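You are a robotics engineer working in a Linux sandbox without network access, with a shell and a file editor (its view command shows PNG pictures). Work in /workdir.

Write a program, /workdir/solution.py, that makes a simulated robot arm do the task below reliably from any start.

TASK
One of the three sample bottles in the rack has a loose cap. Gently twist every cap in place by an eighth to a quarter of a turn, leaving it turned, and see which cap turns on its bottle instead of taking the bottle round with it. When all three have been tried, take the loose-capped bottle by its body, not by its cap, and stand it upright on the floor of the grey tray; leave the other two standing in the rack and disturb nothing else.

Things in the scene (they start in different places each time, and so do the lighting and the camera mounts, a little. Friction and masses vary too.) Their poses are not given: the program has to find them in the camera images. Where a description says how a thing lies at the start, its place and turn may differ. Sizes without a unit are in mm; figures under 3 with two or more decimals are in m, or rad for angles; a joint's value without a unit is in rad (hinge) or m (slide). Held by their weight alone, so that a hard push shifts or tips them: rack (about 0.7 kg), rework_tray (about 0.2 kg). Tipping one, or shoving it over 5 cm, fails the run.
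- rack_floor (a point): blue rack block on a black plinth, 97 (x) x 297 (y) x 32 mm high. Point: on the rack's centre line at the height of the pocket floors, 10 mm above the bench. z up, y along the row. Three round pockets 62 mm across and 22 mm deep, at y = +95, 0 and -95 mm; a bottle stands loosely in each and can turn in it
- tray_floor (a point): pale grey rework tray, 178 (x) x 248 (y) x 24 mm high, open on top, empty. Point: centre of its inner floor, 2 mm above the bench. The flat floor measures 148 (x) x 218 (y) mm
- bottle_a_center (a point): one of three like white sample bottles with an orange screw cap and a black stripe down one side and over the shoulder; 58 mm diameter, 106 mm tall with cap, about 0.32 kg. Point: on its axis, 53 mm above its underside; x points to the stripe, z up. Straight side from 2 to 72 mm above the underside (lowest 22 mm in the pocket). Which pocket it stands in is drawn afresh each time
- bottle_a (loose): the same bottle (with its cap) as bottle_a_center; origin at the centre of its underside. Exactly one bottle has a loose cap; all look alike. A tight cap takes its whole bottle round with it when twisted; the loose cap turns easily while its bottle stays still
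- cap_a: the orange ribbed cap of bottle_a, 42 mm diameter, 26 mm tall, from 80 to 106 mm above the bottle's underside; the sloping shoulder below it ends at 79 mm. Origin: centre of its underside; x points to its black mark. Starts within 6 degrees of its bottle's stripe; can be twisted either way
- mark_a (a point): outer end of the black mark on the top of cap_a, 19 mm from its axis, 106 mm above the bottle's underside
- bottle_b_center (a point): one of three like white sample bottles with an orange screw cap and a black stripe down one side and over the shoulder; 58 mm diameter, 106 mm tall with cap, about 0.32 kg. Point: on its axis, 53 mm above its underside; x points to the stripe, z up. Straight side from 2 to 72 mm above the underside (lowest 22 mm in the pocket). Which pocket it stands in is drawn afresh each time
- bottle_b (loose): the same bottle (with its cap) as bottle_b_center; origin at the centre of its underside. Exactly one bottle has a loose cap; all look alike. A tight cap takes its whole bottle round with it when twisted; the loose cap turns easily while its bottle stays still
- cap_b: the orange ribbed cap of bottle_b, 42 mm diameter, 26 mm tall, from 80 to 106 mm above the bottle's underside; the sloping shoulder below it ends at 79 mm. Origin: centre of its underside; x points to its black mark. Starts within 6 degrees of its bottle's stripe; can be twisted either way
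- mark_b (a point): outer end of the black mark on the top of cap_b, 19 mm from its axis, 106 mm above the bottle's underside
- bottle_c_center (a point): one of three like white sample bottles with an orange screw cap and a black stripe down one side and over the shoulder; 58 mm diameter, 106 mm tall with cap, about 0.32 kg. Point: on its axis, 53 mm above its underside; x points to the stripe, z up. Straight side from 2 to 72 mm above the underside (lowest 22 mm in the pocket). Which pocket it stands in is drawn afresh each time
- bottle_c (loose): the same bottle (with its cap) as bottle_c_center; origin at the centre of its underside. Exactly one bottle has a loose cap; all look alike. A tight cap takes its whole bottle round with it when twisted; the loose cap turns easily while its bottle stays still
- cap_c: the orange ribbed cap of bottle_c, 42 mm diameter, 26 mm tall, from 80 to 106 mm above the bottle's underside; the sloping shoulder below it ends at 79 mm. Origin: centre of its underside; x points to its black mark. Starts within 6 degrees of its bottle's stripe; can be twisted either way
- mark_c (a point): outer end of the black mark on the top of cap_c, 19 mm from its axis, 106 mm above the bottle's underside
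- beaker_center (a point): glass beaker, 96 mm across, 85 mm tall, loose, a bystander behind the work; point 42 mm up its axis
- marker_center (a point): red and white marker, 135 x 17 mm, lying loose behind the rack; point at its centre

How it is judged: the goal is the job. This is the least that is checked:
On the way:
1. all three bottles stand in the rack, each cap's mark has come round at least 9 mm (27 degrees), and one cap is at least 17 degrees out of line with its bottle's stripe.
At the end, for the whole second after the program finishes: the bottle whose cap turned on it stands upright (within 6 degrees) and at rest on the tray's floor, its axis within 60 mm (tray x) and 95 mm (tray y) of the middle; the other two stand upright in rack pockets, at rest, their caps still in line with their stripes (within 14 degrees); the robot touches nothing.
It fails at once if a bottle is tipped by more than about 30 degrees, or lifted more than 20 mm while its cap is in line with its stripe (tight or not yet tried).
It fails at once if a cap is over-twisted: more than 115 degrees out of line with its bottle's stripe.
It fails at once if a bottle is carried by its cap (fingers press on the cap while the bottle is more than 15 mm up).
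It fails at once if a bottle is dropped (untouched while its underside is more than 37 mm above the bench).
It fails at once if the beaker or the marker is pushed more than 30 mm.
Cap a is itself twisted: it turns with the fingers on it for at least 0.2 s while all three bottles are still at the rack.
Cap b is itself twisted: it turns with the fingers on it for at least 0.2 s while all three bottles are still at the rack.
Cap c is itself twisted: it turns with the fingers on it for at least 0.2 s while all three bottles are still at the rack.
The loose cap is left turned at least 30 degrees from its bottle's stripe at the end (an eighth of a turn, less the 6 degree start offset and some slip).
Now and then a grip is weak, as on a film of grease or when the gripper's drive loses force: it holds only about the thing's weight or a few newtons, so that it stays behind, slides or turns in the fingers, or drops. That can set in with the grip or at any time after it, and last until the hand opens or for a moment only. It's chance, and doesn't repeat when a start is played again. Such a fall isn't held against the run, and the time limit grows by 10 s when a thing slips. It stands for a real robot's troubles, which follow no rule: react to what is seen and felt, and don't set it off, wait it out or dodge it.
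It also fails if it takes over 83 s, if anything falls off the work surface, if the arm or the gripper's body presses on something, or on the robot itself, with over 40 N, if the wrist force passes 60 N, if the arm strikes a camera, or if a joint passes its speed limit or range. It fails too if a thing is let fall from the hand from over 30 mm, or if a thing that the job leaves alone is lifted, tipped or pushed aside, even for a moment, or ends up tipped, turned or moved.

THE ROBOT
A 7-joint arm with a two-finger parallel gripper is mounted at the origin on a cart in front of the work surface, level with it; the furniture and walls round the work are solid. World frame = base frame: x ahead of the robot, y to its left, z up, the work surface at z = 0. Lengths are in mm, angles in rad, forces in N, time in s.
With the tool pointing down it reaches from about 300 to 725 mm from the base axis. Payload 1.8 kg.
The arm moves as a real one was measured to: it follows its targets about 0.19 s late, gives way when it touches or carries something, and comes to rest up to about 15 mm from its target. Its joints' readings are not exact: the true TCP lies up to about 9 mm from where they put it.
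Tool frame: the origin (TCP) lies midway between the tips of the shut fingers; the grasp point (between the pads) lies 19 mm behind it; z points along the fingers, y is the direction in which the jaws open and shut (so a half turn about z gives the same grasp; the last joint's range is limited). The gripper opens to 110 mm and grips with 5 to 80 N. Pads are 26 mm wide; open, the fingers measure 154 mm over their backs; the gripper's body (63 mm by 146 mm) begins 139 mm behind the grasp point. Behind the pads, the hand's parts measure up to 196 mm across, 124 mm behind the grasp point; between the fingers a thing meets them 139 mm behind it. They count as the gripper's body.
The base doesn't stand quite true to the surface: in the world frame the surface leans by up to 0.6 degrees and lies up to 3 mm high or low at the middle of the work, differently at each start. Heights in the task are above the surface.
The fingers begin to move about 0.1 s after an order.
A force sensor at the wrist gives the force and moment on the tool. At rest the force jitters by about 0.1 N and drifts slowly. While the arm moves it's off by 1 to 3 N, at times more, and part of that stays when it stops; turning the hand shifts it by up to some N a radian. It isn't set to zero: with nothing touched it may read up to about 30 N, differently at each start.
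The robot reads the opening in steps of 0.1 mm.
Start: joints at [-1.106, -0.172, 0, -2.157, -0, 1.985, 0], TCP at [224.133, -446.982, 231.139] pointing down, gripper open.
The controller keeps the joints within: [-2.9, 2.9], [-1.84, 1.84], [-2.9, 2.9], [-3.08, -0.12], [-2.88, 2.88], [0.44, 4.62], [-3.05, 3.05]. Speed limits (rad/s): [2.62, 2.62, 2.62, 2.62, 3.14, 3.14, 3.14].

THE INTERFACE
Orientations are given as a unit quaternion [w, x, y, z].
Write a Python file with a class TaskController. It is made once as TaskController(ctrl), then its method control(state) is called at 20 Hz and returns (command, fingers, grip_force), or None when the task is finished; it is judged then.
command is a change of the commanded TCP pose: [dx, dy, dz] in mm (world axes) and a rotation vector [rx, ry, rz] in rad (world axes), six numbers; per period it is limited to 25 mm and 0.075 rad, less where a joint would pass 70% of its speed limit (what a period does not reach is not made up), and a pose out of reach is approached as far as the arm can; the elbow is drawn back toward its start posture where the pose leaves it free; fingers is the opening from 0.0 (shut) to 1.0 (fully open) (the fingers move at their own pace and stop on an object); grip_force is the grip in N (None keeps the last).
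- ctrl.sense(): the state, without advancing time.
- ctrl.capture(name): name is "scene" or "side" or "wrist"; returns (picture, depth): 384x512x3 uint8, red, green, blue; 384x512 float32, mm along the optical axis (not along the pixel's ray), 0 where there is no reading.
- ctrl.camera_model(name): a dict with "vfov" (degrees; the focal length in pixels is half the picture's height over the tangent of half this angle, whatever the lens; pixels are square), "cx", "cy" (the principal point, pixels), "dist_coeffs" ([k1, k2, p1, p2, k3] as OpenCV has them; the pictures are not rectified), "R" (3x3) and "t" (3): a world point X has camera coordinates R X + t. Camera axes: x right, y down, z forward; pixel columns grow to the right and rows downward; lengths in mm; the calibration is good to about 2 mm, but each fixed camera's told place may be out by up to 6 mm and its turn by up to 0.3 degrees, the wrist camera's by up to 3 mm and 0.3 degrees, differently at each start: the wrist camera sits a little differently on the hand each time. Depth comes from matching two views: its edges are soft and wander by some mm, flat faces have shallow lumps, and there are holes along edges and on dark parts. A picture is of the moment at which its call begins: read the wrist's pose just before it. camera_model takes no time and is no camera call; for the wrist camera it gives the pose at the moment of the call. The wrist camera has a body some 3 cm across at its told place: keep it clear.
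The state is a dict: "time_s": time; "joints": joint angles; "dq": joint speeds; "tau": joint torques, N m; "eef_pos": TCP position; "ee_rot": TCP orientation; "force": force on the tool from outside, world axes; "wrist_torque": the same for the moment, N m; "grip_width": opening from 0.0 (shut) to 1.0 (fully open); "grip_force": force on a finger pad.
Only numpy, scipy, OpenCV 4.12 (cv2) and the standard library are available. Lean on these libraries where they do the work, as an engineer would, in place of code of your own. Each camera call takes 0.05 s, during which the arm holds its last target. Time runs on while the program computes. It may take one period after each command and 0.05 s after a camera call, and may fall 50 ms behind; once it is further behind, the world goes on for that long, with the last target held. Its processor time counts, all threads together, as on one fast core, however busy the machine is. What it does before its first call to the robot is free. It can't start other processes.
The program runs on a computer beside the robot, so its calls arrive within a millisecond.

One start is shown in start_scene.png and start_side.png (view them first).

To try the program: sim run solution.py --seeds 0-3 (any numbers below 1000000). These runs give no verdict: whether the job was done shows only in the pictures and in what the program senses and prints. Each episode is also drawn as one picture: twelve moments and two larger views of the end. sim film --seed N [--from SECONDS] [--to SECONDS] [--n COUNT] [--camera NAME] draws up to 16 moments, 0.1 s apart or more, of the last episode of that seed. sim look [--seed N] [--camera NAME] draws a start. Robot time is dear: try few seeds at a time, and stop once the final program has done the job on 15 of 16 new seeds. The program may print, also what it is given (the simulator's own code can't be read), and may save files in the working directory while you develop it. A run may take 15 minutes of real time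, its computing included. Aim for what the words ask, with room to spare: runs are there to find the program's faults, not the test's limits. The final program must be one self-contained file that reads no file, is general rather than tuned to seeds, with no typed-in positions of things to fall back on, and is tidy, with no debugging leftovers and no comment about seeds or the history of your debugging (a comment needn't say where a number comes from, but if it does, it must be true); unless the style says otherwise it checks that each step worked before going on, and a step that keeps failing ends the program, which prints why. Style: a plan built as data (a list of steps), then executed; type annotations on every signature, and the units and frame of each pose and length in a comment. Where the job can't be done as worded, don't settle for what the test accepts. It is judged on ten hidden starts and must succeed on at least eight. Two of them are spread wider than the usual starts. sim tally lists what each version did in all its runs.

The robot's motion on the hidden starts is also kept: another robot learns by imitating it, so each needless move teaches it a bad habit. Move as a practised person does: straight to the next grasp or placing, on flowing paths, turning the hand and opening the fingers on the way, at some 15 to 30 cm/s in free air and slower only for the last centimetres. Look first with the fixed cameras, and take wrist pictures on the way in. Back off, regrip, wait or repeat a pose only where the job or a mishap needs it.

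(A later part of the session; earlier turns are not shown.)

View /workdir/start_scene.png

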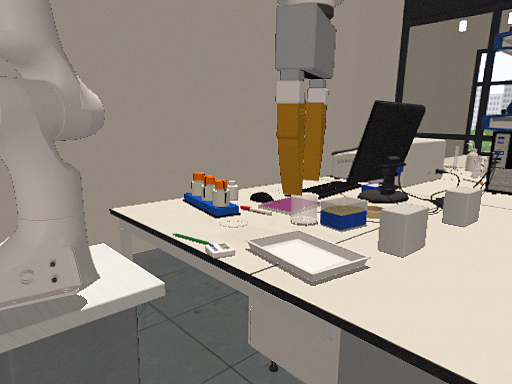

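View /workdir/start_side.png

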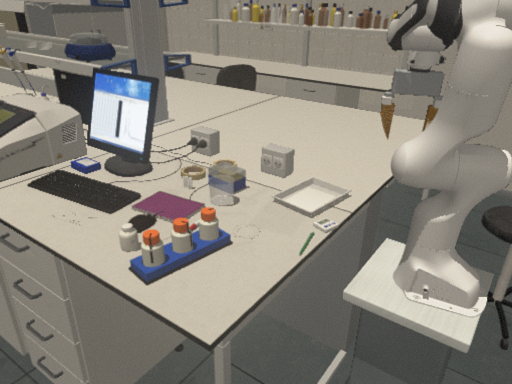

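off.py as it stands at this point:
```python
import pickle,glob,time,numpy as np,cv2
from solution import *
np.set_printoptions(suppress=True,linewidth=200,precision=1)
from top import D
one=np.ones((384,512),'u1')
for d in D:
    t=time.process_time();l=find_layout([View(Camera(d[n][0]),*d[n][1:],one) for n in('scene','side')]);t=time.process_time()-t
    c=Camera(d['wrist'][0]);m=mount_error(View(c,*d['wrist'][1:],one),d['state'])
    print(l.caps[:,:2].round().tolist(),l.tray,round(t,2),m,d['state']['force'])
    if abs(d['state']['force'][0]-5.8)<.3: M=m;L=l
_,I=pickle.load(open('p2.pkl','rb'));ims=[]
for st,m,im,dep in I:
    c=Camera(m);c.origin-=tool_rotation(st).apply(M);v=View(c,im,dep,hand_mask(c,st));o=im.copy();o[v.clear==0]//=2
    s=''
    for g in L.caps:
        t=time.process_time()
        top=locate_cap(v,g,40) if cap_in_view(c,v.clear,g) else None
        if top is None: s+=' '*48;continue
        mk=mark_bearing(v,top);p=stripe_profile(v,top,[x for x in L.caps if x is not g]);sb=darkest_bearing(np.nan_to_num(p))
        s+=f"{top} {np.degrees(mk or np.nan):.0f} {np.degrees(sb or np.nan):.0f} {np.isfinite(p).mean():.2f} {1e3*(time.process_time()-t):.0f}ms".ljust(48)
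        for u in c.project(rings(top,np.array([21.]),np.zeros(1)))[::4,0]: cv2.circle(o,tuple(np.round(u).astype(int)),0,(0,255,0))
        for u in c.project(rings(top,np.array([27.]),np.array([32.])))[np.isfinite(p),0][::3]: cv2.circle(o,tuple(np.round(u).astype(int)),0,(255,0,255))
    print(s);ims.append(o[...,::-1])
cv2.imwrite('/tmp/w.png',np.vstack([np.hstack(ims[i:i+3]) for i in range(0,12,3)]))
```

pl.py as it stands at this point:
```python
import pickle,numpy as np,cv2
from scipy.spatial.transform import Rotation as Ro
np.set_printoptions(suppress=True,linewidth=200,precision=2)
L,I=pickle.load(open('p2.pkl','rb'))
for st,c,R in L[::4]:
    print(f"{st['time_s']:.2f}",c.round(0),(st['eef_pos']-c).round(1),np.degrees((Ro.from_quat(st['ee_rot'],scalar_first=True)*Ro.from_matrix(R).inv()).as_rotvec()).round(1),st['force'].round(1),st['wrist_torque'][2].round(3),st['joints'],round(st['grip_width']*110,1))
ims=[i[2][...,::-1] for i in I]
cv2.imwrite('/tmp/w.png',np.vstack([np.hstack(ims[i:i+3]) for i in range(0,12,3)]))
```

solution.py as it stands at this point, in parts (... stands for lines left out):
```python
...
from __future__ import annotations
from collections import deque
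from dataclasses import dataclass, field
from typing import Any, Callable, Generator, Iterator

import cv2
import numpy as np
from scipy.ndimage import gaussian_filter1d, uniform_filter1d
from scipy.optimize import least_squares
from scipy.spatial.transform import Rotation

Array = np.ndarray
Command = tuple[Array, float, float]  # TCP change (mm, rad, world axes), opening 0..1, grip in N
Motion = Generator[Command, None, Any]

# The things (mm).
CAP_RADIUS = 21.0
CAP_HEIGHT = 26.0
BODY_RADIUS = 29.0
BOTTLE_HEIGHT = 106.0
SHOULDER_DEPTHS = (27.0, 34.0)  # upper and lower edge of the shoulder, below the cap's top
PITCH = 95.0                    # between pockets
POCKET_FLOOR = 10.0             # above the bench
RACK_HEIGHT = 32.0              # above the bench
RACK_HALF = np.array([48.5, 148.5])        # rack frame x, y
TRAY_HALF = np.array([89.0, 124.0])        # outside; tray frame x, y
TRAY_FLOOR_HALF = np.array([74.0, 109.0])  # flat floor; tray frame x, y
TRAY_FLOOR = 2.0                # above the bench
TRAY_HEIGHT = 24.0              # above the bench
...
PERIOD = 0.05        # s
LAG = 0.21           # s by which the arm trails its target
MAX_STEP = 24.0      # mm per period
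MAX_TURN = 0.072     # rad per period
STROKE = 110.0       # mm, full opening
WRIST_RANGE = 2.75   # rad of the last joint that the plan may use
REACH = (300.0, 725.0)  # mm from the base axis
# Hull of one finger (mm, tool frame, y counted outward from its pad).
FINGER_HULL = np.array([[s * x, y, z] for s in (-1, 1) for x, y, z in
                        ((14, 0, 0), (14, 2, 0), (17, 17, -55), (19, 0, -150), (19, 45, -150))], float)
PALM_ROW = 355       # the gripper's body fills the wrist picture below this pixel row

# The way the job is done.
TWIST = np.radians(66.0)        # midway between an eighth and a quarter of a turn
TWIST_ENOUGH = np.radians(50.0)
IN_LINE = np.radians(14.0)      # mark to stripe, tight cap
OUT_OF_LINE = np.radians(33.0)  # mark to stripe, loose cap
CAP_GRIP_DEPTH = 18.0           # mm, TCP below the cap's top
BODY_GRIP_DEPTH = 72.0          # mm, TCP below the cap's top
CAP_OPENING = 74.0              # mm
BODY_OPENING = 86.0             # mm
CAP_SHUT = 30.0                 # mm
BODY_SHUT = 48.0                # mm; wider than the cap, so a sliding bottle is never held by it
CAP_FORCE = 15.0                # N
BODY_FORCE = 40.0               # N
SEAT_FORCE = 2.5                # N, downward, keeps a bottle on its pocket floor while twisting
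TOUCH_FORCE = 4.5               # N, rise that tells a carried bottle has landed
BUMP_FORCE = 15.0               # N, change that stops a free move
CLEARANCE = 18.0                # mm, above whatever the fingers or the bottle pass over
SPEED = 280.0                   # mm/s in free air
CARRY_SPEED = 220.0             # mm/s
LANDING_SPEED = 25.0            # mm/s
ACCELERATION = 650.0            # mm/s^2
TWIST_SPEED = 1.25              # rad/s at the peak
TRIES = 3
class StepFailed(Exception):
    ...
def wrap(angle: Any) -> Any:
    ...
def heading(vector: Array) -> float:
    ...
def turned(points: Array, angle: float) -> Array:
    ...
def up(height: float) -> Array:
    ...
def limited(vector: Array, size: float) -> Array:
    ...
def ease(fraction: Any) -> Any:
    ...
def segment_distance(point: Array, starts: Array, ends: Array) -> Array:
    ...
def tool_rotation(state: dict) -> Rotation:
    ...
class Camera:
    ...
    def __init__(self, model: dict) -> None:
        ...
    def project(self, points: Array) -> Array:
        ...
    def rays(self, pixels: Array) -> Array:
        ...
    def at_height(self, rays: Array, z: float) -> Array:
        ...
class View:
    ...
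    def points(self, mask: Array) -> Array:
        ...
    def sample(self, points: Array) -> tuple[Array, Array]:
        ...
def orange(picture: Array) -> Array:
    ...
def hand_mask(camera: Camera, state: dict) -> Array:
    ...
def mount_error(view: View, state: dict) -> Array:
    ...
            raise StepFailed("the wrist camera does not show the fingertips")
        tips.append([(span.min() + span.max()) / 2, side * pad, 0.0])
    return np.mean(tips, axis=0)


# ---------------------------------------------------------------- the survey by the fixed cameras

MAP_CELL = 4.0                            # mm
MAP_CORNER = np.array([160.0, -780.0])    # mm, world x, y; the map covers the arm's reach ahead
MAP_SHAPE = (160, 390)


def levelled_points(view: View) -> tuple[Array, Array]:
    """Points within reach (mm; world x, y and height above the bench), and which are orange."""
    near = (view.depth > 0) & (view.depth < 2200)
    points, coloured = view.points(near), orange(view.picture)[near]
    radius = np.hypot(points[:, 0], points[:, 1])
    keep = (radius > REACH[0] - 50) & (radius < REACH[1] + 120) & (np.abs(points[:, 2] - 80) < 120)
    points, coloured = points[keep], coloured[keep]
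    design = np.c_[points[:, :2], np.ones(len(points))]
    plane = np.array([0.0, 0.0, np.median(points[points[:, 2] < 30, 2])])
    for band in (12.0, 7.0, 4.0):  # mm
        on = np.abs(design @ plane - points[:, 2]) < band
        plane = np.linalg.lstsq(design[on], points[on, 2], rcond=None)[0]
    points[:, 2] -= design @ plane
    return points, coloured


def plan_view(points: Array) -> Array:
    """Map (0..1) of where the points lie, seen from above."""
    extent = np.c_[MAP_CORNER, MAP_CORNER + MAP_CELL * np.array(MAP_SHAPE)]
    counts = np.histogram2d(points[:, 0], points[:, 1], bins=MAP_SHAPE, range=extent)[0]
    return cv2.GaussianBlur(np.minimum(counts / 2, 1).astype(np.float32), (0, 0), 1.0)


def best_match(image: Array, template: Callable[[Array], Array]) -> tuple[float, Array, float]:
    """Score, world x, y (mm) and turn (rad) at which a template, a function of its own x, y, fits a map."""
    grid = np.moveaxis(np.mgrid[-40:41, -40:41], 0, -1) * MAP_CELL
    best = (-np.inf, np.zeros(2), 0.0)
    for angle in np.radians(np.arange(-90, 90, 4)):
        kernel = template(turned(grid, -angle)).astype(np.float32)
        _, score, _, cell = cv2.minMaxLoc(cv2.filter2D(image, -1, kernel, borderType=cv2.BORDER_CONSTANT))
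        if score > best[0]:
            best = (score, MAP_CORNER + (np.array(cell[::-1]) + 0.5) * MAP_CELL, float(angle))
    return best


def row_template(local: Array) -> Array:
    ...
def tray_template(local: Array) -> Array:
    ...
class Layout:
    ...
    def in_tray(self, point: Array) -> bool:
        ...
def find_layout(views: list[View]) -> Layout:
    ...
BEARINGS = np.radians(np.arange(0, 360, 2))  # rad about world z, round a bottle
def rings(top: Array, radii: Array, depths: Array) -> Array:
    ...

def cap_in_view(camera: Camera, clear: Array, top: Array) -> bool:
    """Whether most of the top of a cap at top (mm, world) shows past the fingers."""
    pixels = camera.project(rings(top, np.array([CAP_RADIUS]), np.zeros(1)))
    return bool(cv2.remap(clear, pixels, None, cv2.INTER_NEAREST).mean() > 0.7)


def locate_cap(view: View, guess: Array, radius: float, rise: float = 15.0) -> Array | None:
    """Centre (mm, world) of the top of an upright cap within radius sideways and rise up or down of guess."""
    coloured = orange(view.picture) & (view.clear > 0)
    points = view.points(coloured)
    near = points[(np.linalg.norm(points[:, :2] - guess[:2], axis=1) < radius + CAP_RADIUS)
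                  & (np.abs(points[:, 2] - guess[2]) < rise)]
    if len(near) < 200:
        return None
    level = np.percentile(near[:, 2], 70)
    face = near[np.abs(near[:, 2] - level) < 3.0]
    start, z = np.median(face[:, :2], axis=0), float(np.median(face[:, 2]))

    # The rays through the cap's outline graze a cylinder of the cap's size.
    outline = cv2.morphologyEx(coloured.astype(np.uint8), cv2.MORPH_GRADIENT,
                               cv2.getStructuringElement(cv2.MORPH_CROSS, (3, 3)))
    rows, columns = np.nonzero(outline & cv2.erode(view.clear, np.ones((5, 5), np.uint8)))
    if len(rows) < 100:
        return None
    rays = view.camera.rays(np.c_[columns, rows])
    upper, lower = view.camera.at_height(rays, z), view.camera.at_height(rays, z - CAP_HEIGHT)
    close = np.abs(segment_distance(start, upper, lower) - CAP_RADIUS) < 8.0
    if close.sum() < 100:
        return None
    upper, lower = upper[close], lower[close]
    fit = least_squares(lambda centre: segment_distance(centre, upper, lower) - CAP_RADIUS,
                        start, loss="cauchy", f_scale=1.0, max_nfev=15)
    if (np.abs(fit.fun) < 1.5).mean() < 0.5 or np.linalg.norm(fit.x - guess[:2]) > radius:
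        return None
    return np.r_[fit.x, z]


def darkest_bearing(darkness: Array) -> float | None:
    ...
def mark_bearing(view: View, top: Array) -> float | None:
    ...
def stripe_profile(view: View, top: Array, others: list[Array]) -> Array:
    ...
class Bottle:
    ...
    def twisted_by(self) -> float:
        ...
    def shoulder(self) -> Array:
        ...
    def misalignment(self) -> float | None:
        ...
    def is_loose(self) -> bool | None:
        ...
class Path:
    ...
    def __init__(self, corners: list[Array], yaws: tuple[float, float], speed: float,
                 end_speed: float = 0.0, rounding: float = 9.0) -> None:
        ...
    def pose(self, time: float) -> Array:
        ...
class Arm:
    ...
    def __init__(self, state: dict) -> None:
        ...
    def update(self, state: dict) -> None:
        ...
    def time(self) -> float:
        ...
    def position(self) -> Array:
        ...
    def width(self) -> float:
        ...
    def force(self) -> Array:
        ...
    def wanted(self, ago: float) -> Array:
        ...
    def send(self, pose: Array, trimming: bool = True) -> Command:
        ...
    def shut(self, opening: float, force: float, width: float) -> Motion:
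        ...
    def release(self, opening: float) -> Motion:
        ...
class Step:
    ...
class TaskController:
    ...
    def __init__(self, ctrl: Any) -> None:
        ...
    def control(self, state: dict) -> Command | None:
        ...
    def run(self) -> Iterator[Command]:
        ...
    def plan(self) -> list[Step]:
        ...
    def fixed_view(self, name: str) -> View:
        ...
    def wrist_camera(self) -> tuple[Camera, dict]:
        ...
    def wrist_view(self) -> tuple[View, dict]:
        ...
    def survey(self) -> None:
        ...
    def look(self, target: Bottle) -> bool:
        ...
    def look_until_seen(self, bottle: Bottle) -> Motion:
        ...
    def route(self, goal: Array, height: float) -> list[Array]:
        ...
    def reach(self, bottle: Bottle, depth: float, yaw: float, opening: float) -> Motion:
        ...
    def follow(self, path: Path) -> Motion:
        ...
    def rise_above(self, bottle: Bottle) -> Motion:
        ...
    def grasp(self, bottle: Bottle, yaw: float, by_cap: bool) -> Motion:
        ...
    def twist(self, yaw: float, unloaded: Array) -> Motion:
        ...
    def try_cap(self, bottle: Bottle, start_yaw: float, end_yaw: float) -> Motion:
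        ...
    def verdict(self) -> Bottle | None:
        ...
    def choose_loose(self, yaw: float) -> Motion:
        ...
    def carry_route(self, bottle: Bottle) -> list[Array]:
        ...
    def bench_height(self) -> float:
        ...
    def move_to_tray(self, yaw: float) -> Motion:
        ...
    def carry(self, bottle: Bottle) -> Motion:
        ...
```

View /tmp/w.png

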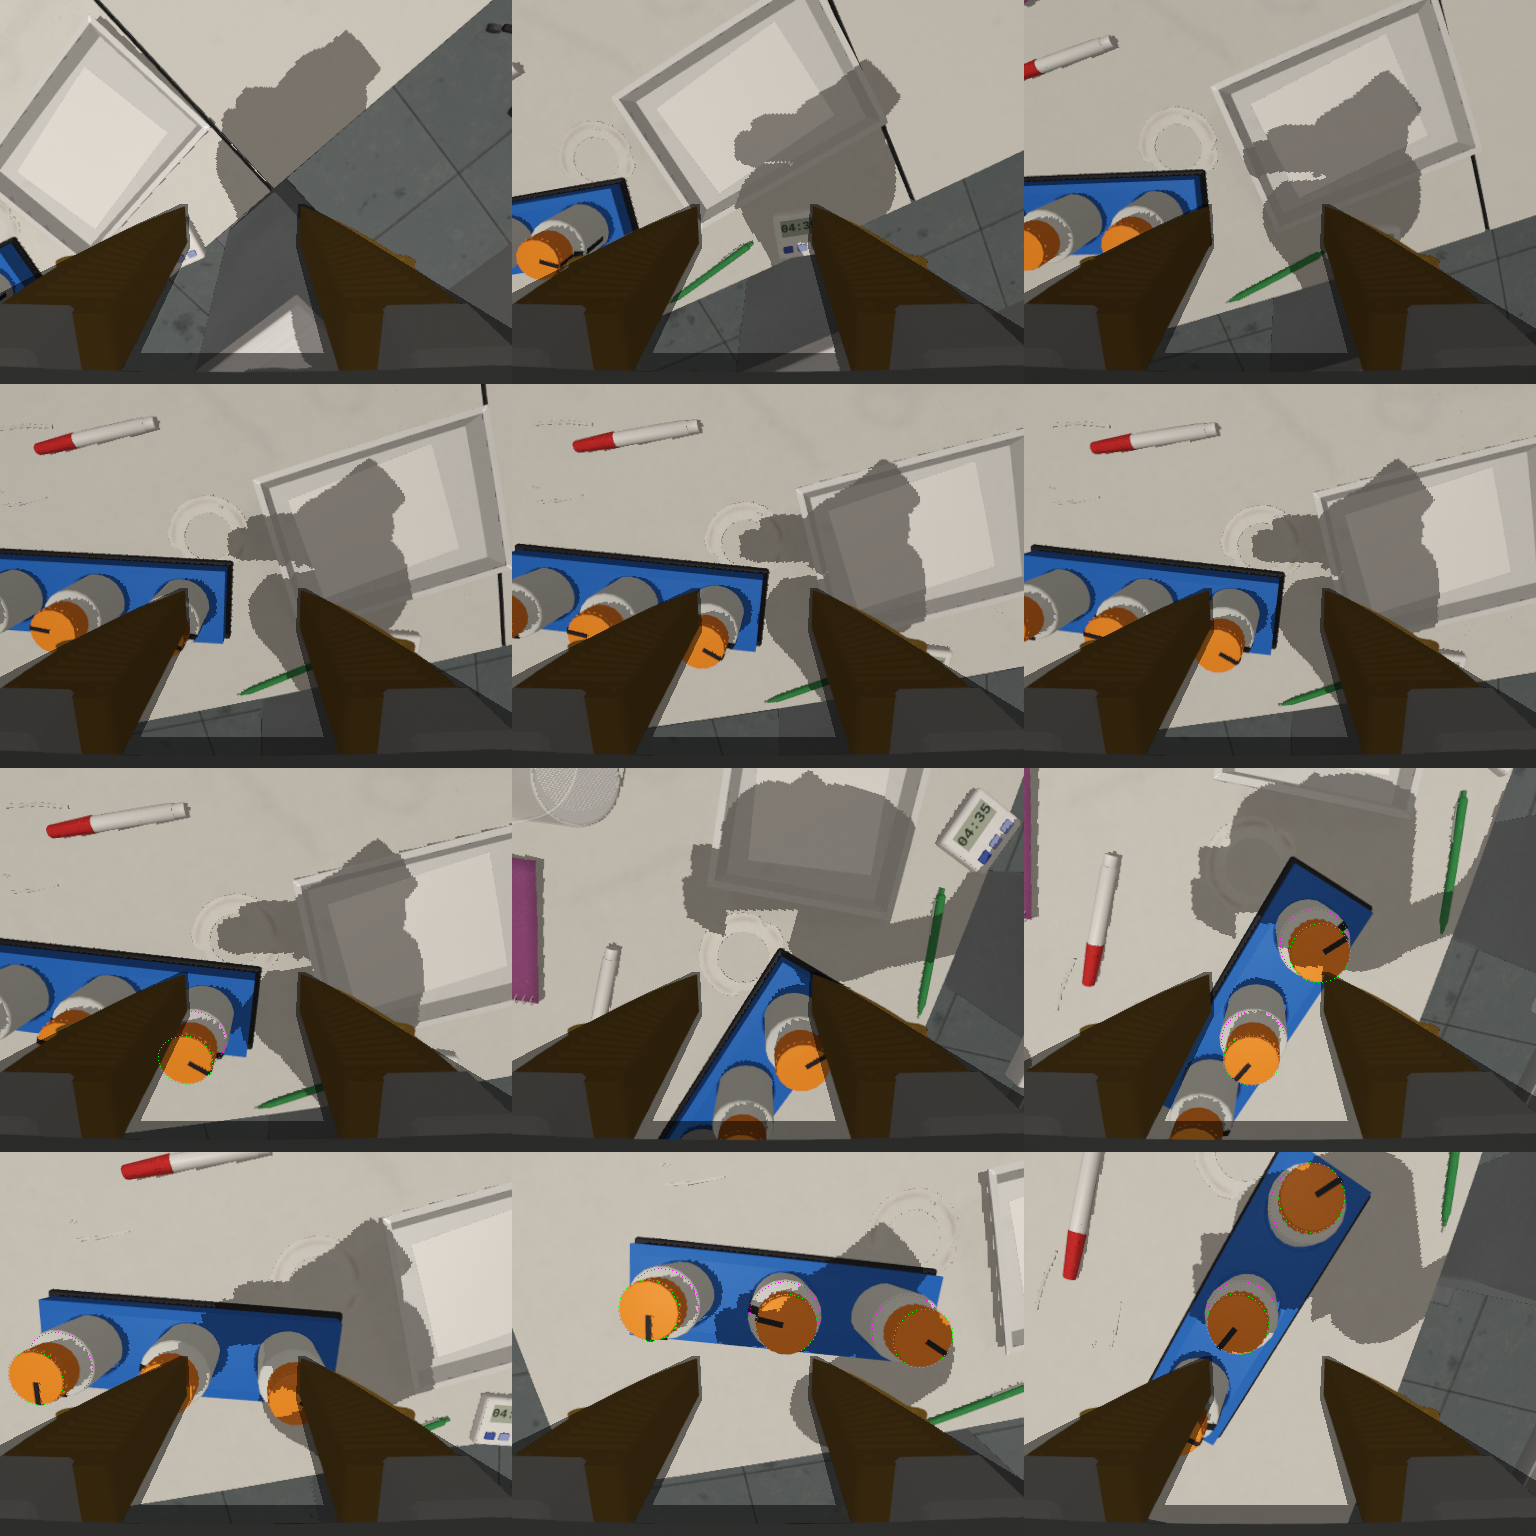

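```bash
cd /workdir; python3 - <<'E'
s=open('solution.py').read()
s=s.replace("((14, 0, 0), (14, 2, 0), (17, 17, -55), (19, 0, -150), (19, 45, -150))","((13.5, 0, 0), (13.5, 3, 0), (17, 27, -70), (16, 0, -150), (19, 45, -150))")
s=s.replace('''MAP_CELL = 4.0                            # mm''','''MAP_CELL = 6.0                            # mm''').replace("MAP_SHAPE = (160, 390)","MAP_SHAPE = (105, 260)")
s=s.replace("np.minimum(counts / 2, 1).astype(np.float32), (0, 0), 1.0)","np.minimum(counts / 4, 1).astype(np.float32), (0, 0), 0.7)")
s=s.replace("np.mgrid[-40:41, -40:41]","np.mgrid[-26:27, -26:27]").replace("np.arange(-90, 90, 4)","np.arange(-90, 90, 5)")
s=s.replace('''    coloured = orange(view.picture) & (view.clear > 0)
    points''','''    bounds = rings(guess, np.full(2, radius + CAP_RADIUS + 5), np.array([-rise, rise + CAP_HEIGHT]))[::10]
    window = np.zeros_like(view.clear)
    cv2.fillConvexPoly(window, cv2.convexHull(view.camera.project(bounds).reshape(-1, 2).astype(np.int32)), 1)
    window &= view.clear
    coloured = orange(view.picture) & (window > 0)
    points''').replace("cv2.erode(view.clear, np.ones((5, 5), np.uint8))","cv2.erode(window, np.ones((5, 5), np.uint8))").replace("rise: float = 15.0","rise: float = 22.0")
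s=s.replace("        on = np.abs(design @ plane - points[:, 2]) < band\n","        on = np.flatnonzero(np.abs(design @ plane - points[:, 2]) < band)[::10]\n")
s=s.replace("Array = np.ndarray\n","cv2.setNumThreads(1)\n\nArray = np.ndarray\n")
open('solution.py','w').write(s)
E
sed -i 's/if top is None: s+=.*/if top is None: s+=str(cap_in_view(c,v.clear,g)).ljust(48);continue/; s/^_,I=/L.caps+=[9,-4,7]\n_,I=/' off.py
OMP_NUM_THREADS=1 OPENBLAS_NUM_THREADS=1 python3 off.py;  OPENBLAS_NUM_THREADS=1 python3 -m cProfile -s tottime off.py | grep -A14 ncalls
```

```text
[[518.0, 55.0], [493.0, 147.0], [468.0, 239.0]] [ 571. -183.] 2.18 [-2.4 -2.1  0. ] [  1.7 -10.6  -4.8]
[[456.0, 121.0], [481.0, 213.0], [506.0, 305.0]] [ 493. -117.] 1.4 [-2.8  0.5  0. ] [  5.8  11.2 -18.8]
[[546.0, 109.0], [571.0, 201.0], [596.0, 293.0]] [ 517. -117.] 1.42 [-2.7  0.6  0. ] [ -0.4  -4.1 -16.1]
[[525.0, 46.0], [517.0, 141.0], [509.0, 236.0]] [ 463. -243.] 1.51 [-1.  -0.1  0. ] [ 5.3 -0.1  0.4]
[[456.0, 235.0], [481.0, 327.0], [506.0, 419.0]] [487. -93.] 1.96 [0.4 0.  0. ] [-13.   -1.1  -4. ]
[[419.0, 238.0], [427.0, 333.0], [435.0, 428.0]] [ 445. -333.] 1.4 [2.1 0.9 0. ] [  2.6 -13.2  -2.6]
[[491.0, 16.0], [499.0, 111.0], [507.0, 206.0]] [ 517. -339.] 1.18 [-2.   0.6  0. ] [-5.9 14.9  1.7]
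[[411.0, 107.0], [427.0, 201.0], [443.0, 295.0]] [ 505. -297.] 1.16 [-1.6 -0.8  0. ] [  3.1 -10.4   1.2]
False                                           False                                           False                                           
False                                           False                                           False                                           
False                                           False                                           False                                           
False                                           False                                           False                                           
False                                           False                                           False                                           
False                                           False                                           False                                           
False                                           False                                           False                                           
[461.6 116.7 122.3] 225 nan 0.34 16ms           False                                           False                                           
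[463.1 118.2 124. ] 224 228 0.59 23ms           [489.3 211.1 123.7] 69 nan 0.63 14ms            False                                           
False                                           False                                           [517.6 303.  124.1] 163 nan 0.60 16ms           
[465.1 121.4 125.1] 227 nan 0.61 15ms           [491.8 213.8 125.5] 69 66 0.53 14ms             [518.4 304.4 125.9] 163 nan 0.46 15ms           
[464.  120.5 125.5] 228 nan 0.58 15ms           [490.  212.4 125.6] 67 nan 0.62 14ms            False                                           
   ncalls  tottime  percall  cumtime  percall filename:lineno(function)
      576    9.334    0.016    9.334    0.016 {filter2D}
       34    0.207    0.006    0.207    0.006 {undistortPoints}
      148    0.144    0.001    0.144    0.001 {projectPoints}
        1    0.111    0.111    0.111    0.111 {imwrite}
     3218    0.107    0.000    0.107    0.000 {method 'reduce' of 'numpy.ufunc' objects}
       16    0.095    0.006    0.578    0.036 solution.py:220(levelled_points)
      133    0.080    0.001    0.082    0.001 _index_tricks_impl.py:344(__getitem__)
       25    0.070    0.003    0.440    0.018 solution.py:164(points)
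        4    0.069    0.017    0.069    0.017 shape_base.py:295(hstack)
      505    0.068    0.000    0.068    0.000 {built-in method marshal.loads}
    91/88    0.060    0.001    0.064    0.001 {built-in method _imp.create_dynamic}
      592    0.051    0.000    0.056    0.000 solution.py:93(turned)
        1    0.051    0.051    0.051    0.051 shape_base.py:220(vstack)
       34    0.049    0.001    0.321    0.009 solution.py:146(rays)
```

```bash
cd /workdir; python3 - <<'E'
s=open('solution.py').read()
s=s.replace("cv2.minMaxLoc(cv2.filter2D(image, -1, kernel, borderType=cv2.BORDER_CONSTANT))","cv2.minMaxLoc(correlate(image, kernel, mode=\"same\", method=\"fft\"))").replace("from scipy.spatial","from scipy.signal import correlate\nfrom scipy.spatial")
open('solution.py','w').write(s)
E
sed -i 's/^        t=time.process_time()$/&;[cv2.circle(o,tuple(np.round(u).astype(int)),1,(255,0,0)) for u in c.project(rings(g,np.array([21.]),np.zeros(1)))[::8,0]]/' off.py;OPENBLAS_NUM_THREADS=1 python3 off.py | head -8
```

View /tmp/w.png

```text
[[518.0, 55.0], [493.0, 147.0], [468.0, 239.0]] [ 571. -183.] 0.48 [-2.4 -2.1  0. ] [  1.7 -10.6  -4.8]
[[456.0, 121.0], [481.0, 213.0], [506.0, 305.0]] [ 493. -117.] 0.22 [-2.8  0.5  0. ] [  5.8  11.2 -18.8]
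[[546.0, 109.0], [571.0, 201.0], [596.0, 293.0]] [ 517. -117.] 0.16 [-2.7  0.6  0. ] [ -0.4  -4.1 -16.1]
[[525.0, 46.0], [517.0, 141.0], [509.0, 236.0]] [ 463. -243.] 0.16 [-1.  -0.1  0. ] [ 5.3 -0.1  0.4]
[[456.0, 235.0], [481.0, 327.0], [506.0, 419.0]] [487. -93.] 0.16 [0.4 0.  0. ] [-13.   -1.1  -4. ]
[[419.0, 238.0], [427.0, 333.0], [435.0, 428.0]] [ 445. -333.] 0.15 [2.1 0.9 0. ] [  2.6 -13.2  -2.6]
[[491.0, 16.0], [499.0, 111.0], [507.0, 206.0]] [ 517. -339.] 0.15 [-2.   0.6  0. ] [-5.9 14.9  1.7]
[[411.0, 107.0], [427.0, 201.0], [443.0, 295.0]] [ 505. -297.] 0.15 [-1.6 -0.8  0. ] [  3.1 -10.4   1.2]
```

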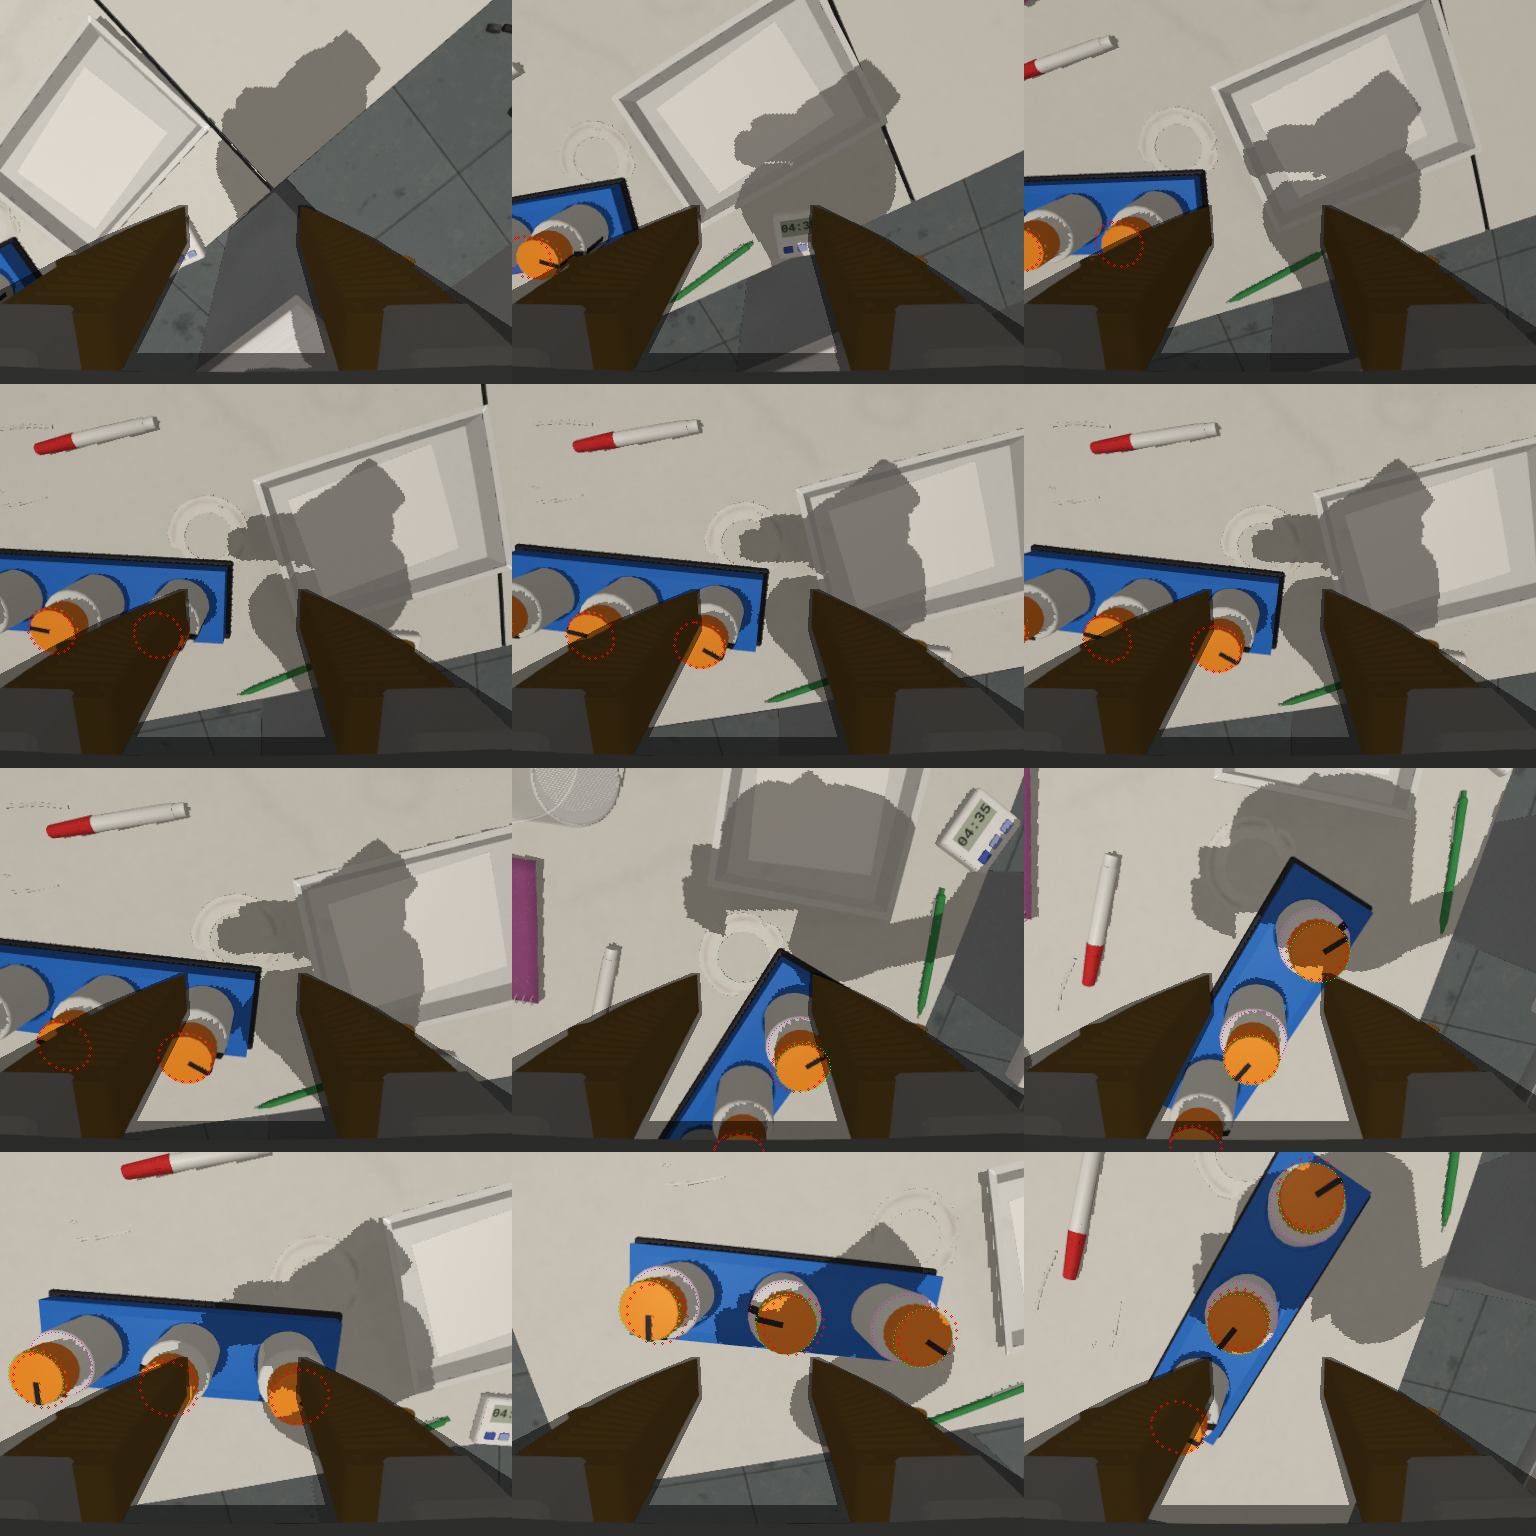

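```bash
cd /workdir; sed -i 's/cv2.INTER_NEAREST).mean() > 0.7)/cv2.INTER_NEAREST).mean() > 0.62)/' solution.py; mkdir -p logs; cat > tail.txt <<'E'

import pickle as _pk, time as _tm, os as _os
np.set_printoptions(suppress=True,linewidth=200,precision=1)
_T=TaskController
class TaskController(_T):
    def __init__(s,ctrl):
        super().__init__(ctrl); s.L=[]; s.V=[]; s.E=[]; s.tag='%d'%(abs(s.arm.force[0])*1000)
    def ev(s,*a): s.E.append((round(s.arm.time,2),)+a)
    def wrist_view(s):
        v,st=super().wrist_view(); s.V.append((st,v.camera.__dict__.copy(),v.picture,v.depth.astype('f2'))); return v,st
    def look(s,b,*a,**k):
        r=super().look(b,*a,**k); s.ev('look',b.name,r,b.top.copy(),None if b.mark is None else round(np.degrees(b.mark))); return r
    def reach(s,b,*a):
        t=s.arm.time; r=yield from super().reach(b,*a); print(f'{t:.1f}-{s.arm.time:.1f} reach',b.name,r,'miss',b.top-s.arm.position,'trim',s.arm.trim); return r
    def control(s,st):
        c=super().control(st); s.L.append((st,s.arm.pose.copy(),s.arm.trim.copy(),s.arm.opening))
        if c is None:
            print('tag',s.tag,[(b.name,None if b.first_mark is None else round(np.degrees(b.twisted_by())),b.first_mark and b.misalignment() and round(np.degrees(b.misalignment())),b.first_mark and b.is_loose()) for b in s.bottles], s.loose and s.loose.top, s.layout.tray)
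            _pk.dump((s.L,s.V,s.E),open(f'/workdir/logs/{s.tag}.pkl','wb'))
        return c
E
cat > lg.py <<'E'
import pickle,sys,numpy as np,cv2
from scipy.spatial.transform import Rotation as Ro
np.set_printoptions(suppress=True,linewidth=220,precision=1,sign=' ')
L,V,E=pickle.load(open(f'logs/{sys.argv[1]}.pkl','rb'));a,b,k=map(float,sys.argv[2:5]);f0=L[0][0]['force']
out=[(e[0],'    '+' '.join(map(str,e))) for e in E]
for st,p,tr,op in L[::int(k)]:
    R=Ro.from_quat(st['ee_rot'],scalar_first=True).as_matrix()
    out.append((st['time_s'],f"{st['time_s']:.2f} ref{p[:3]} {np.degrees(p[3]):.0f} err{st['eef_pos']-p[:3]} yaw{np.degrees(np.arctan2(R[1,0],R[0,0])):.0f} tilt{np.degrees(R[:2,2])} trim{tr} F{st['force']-f0} Tz{st['wrist_torque'][2]:.2f} w{st['grip_width']*110:.1f} g{st['grip_force']:.1f}"))
for t,s in sorted(out,key=lambda x:x[0]):
    if a<=t<=b: print(s)
ims=[]
for st,c,im,d in V:
    if a<=st['time_s']<=b:
        o=im[60:,96:416,::-1].copy();cv2.putText(o,f"{st['time_s']:.2f}",(5,20),0,.7,(0,0,255),2);ims.append(o)
ims=ims[:30]
if ims:
  ims+=[ims[0]*0]*(-len(ims)%6);cv2.imwrite('/tmp/w.png',np.vstack([np.hstack(ims[i:i+6]) for i in range(0,len(ims),6)]))
E
cat solution.py tail.txt > dev.py; sim run dev.py --seeds 0
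```

```text
seed 0: ran (21.84 s, 0.14 s of it while the program computed)
  peaks (forces smoothed over 0.04 s; joint_speed as a share of its limit): {'wrist_N': 6.79, 'joint_speed': 0.39}
  printed:
    0.2-3.4 reach near True miss [-0.2  1.4 16.9] trim [ 2.5  0.1 -3.5]
    5.7-7.5 reach middle True miss [-1.2  1.  18.3] trim [8.4 2.5 1.5]
    9.7-11.4 reach far True miss [-0.6  1.2 18.7] trim [7.5 2.6 1.1]
    13.6-14.6 reach far True miss [ 1.   0.9 74.4] trim [-0.9  6.7  1.2]
    Done: the far bottle had the loose cap and stands in the tray.
    tag 5767 [('near', -63, 1, False), ('middle', 64, 3, False), ('far', -67, 69, True)] [ 485.9 -120.7  115.3] [ 493. -117.]
seed 0 drawn, picture: /workdir/pics/film_10_0.png
1 run
```

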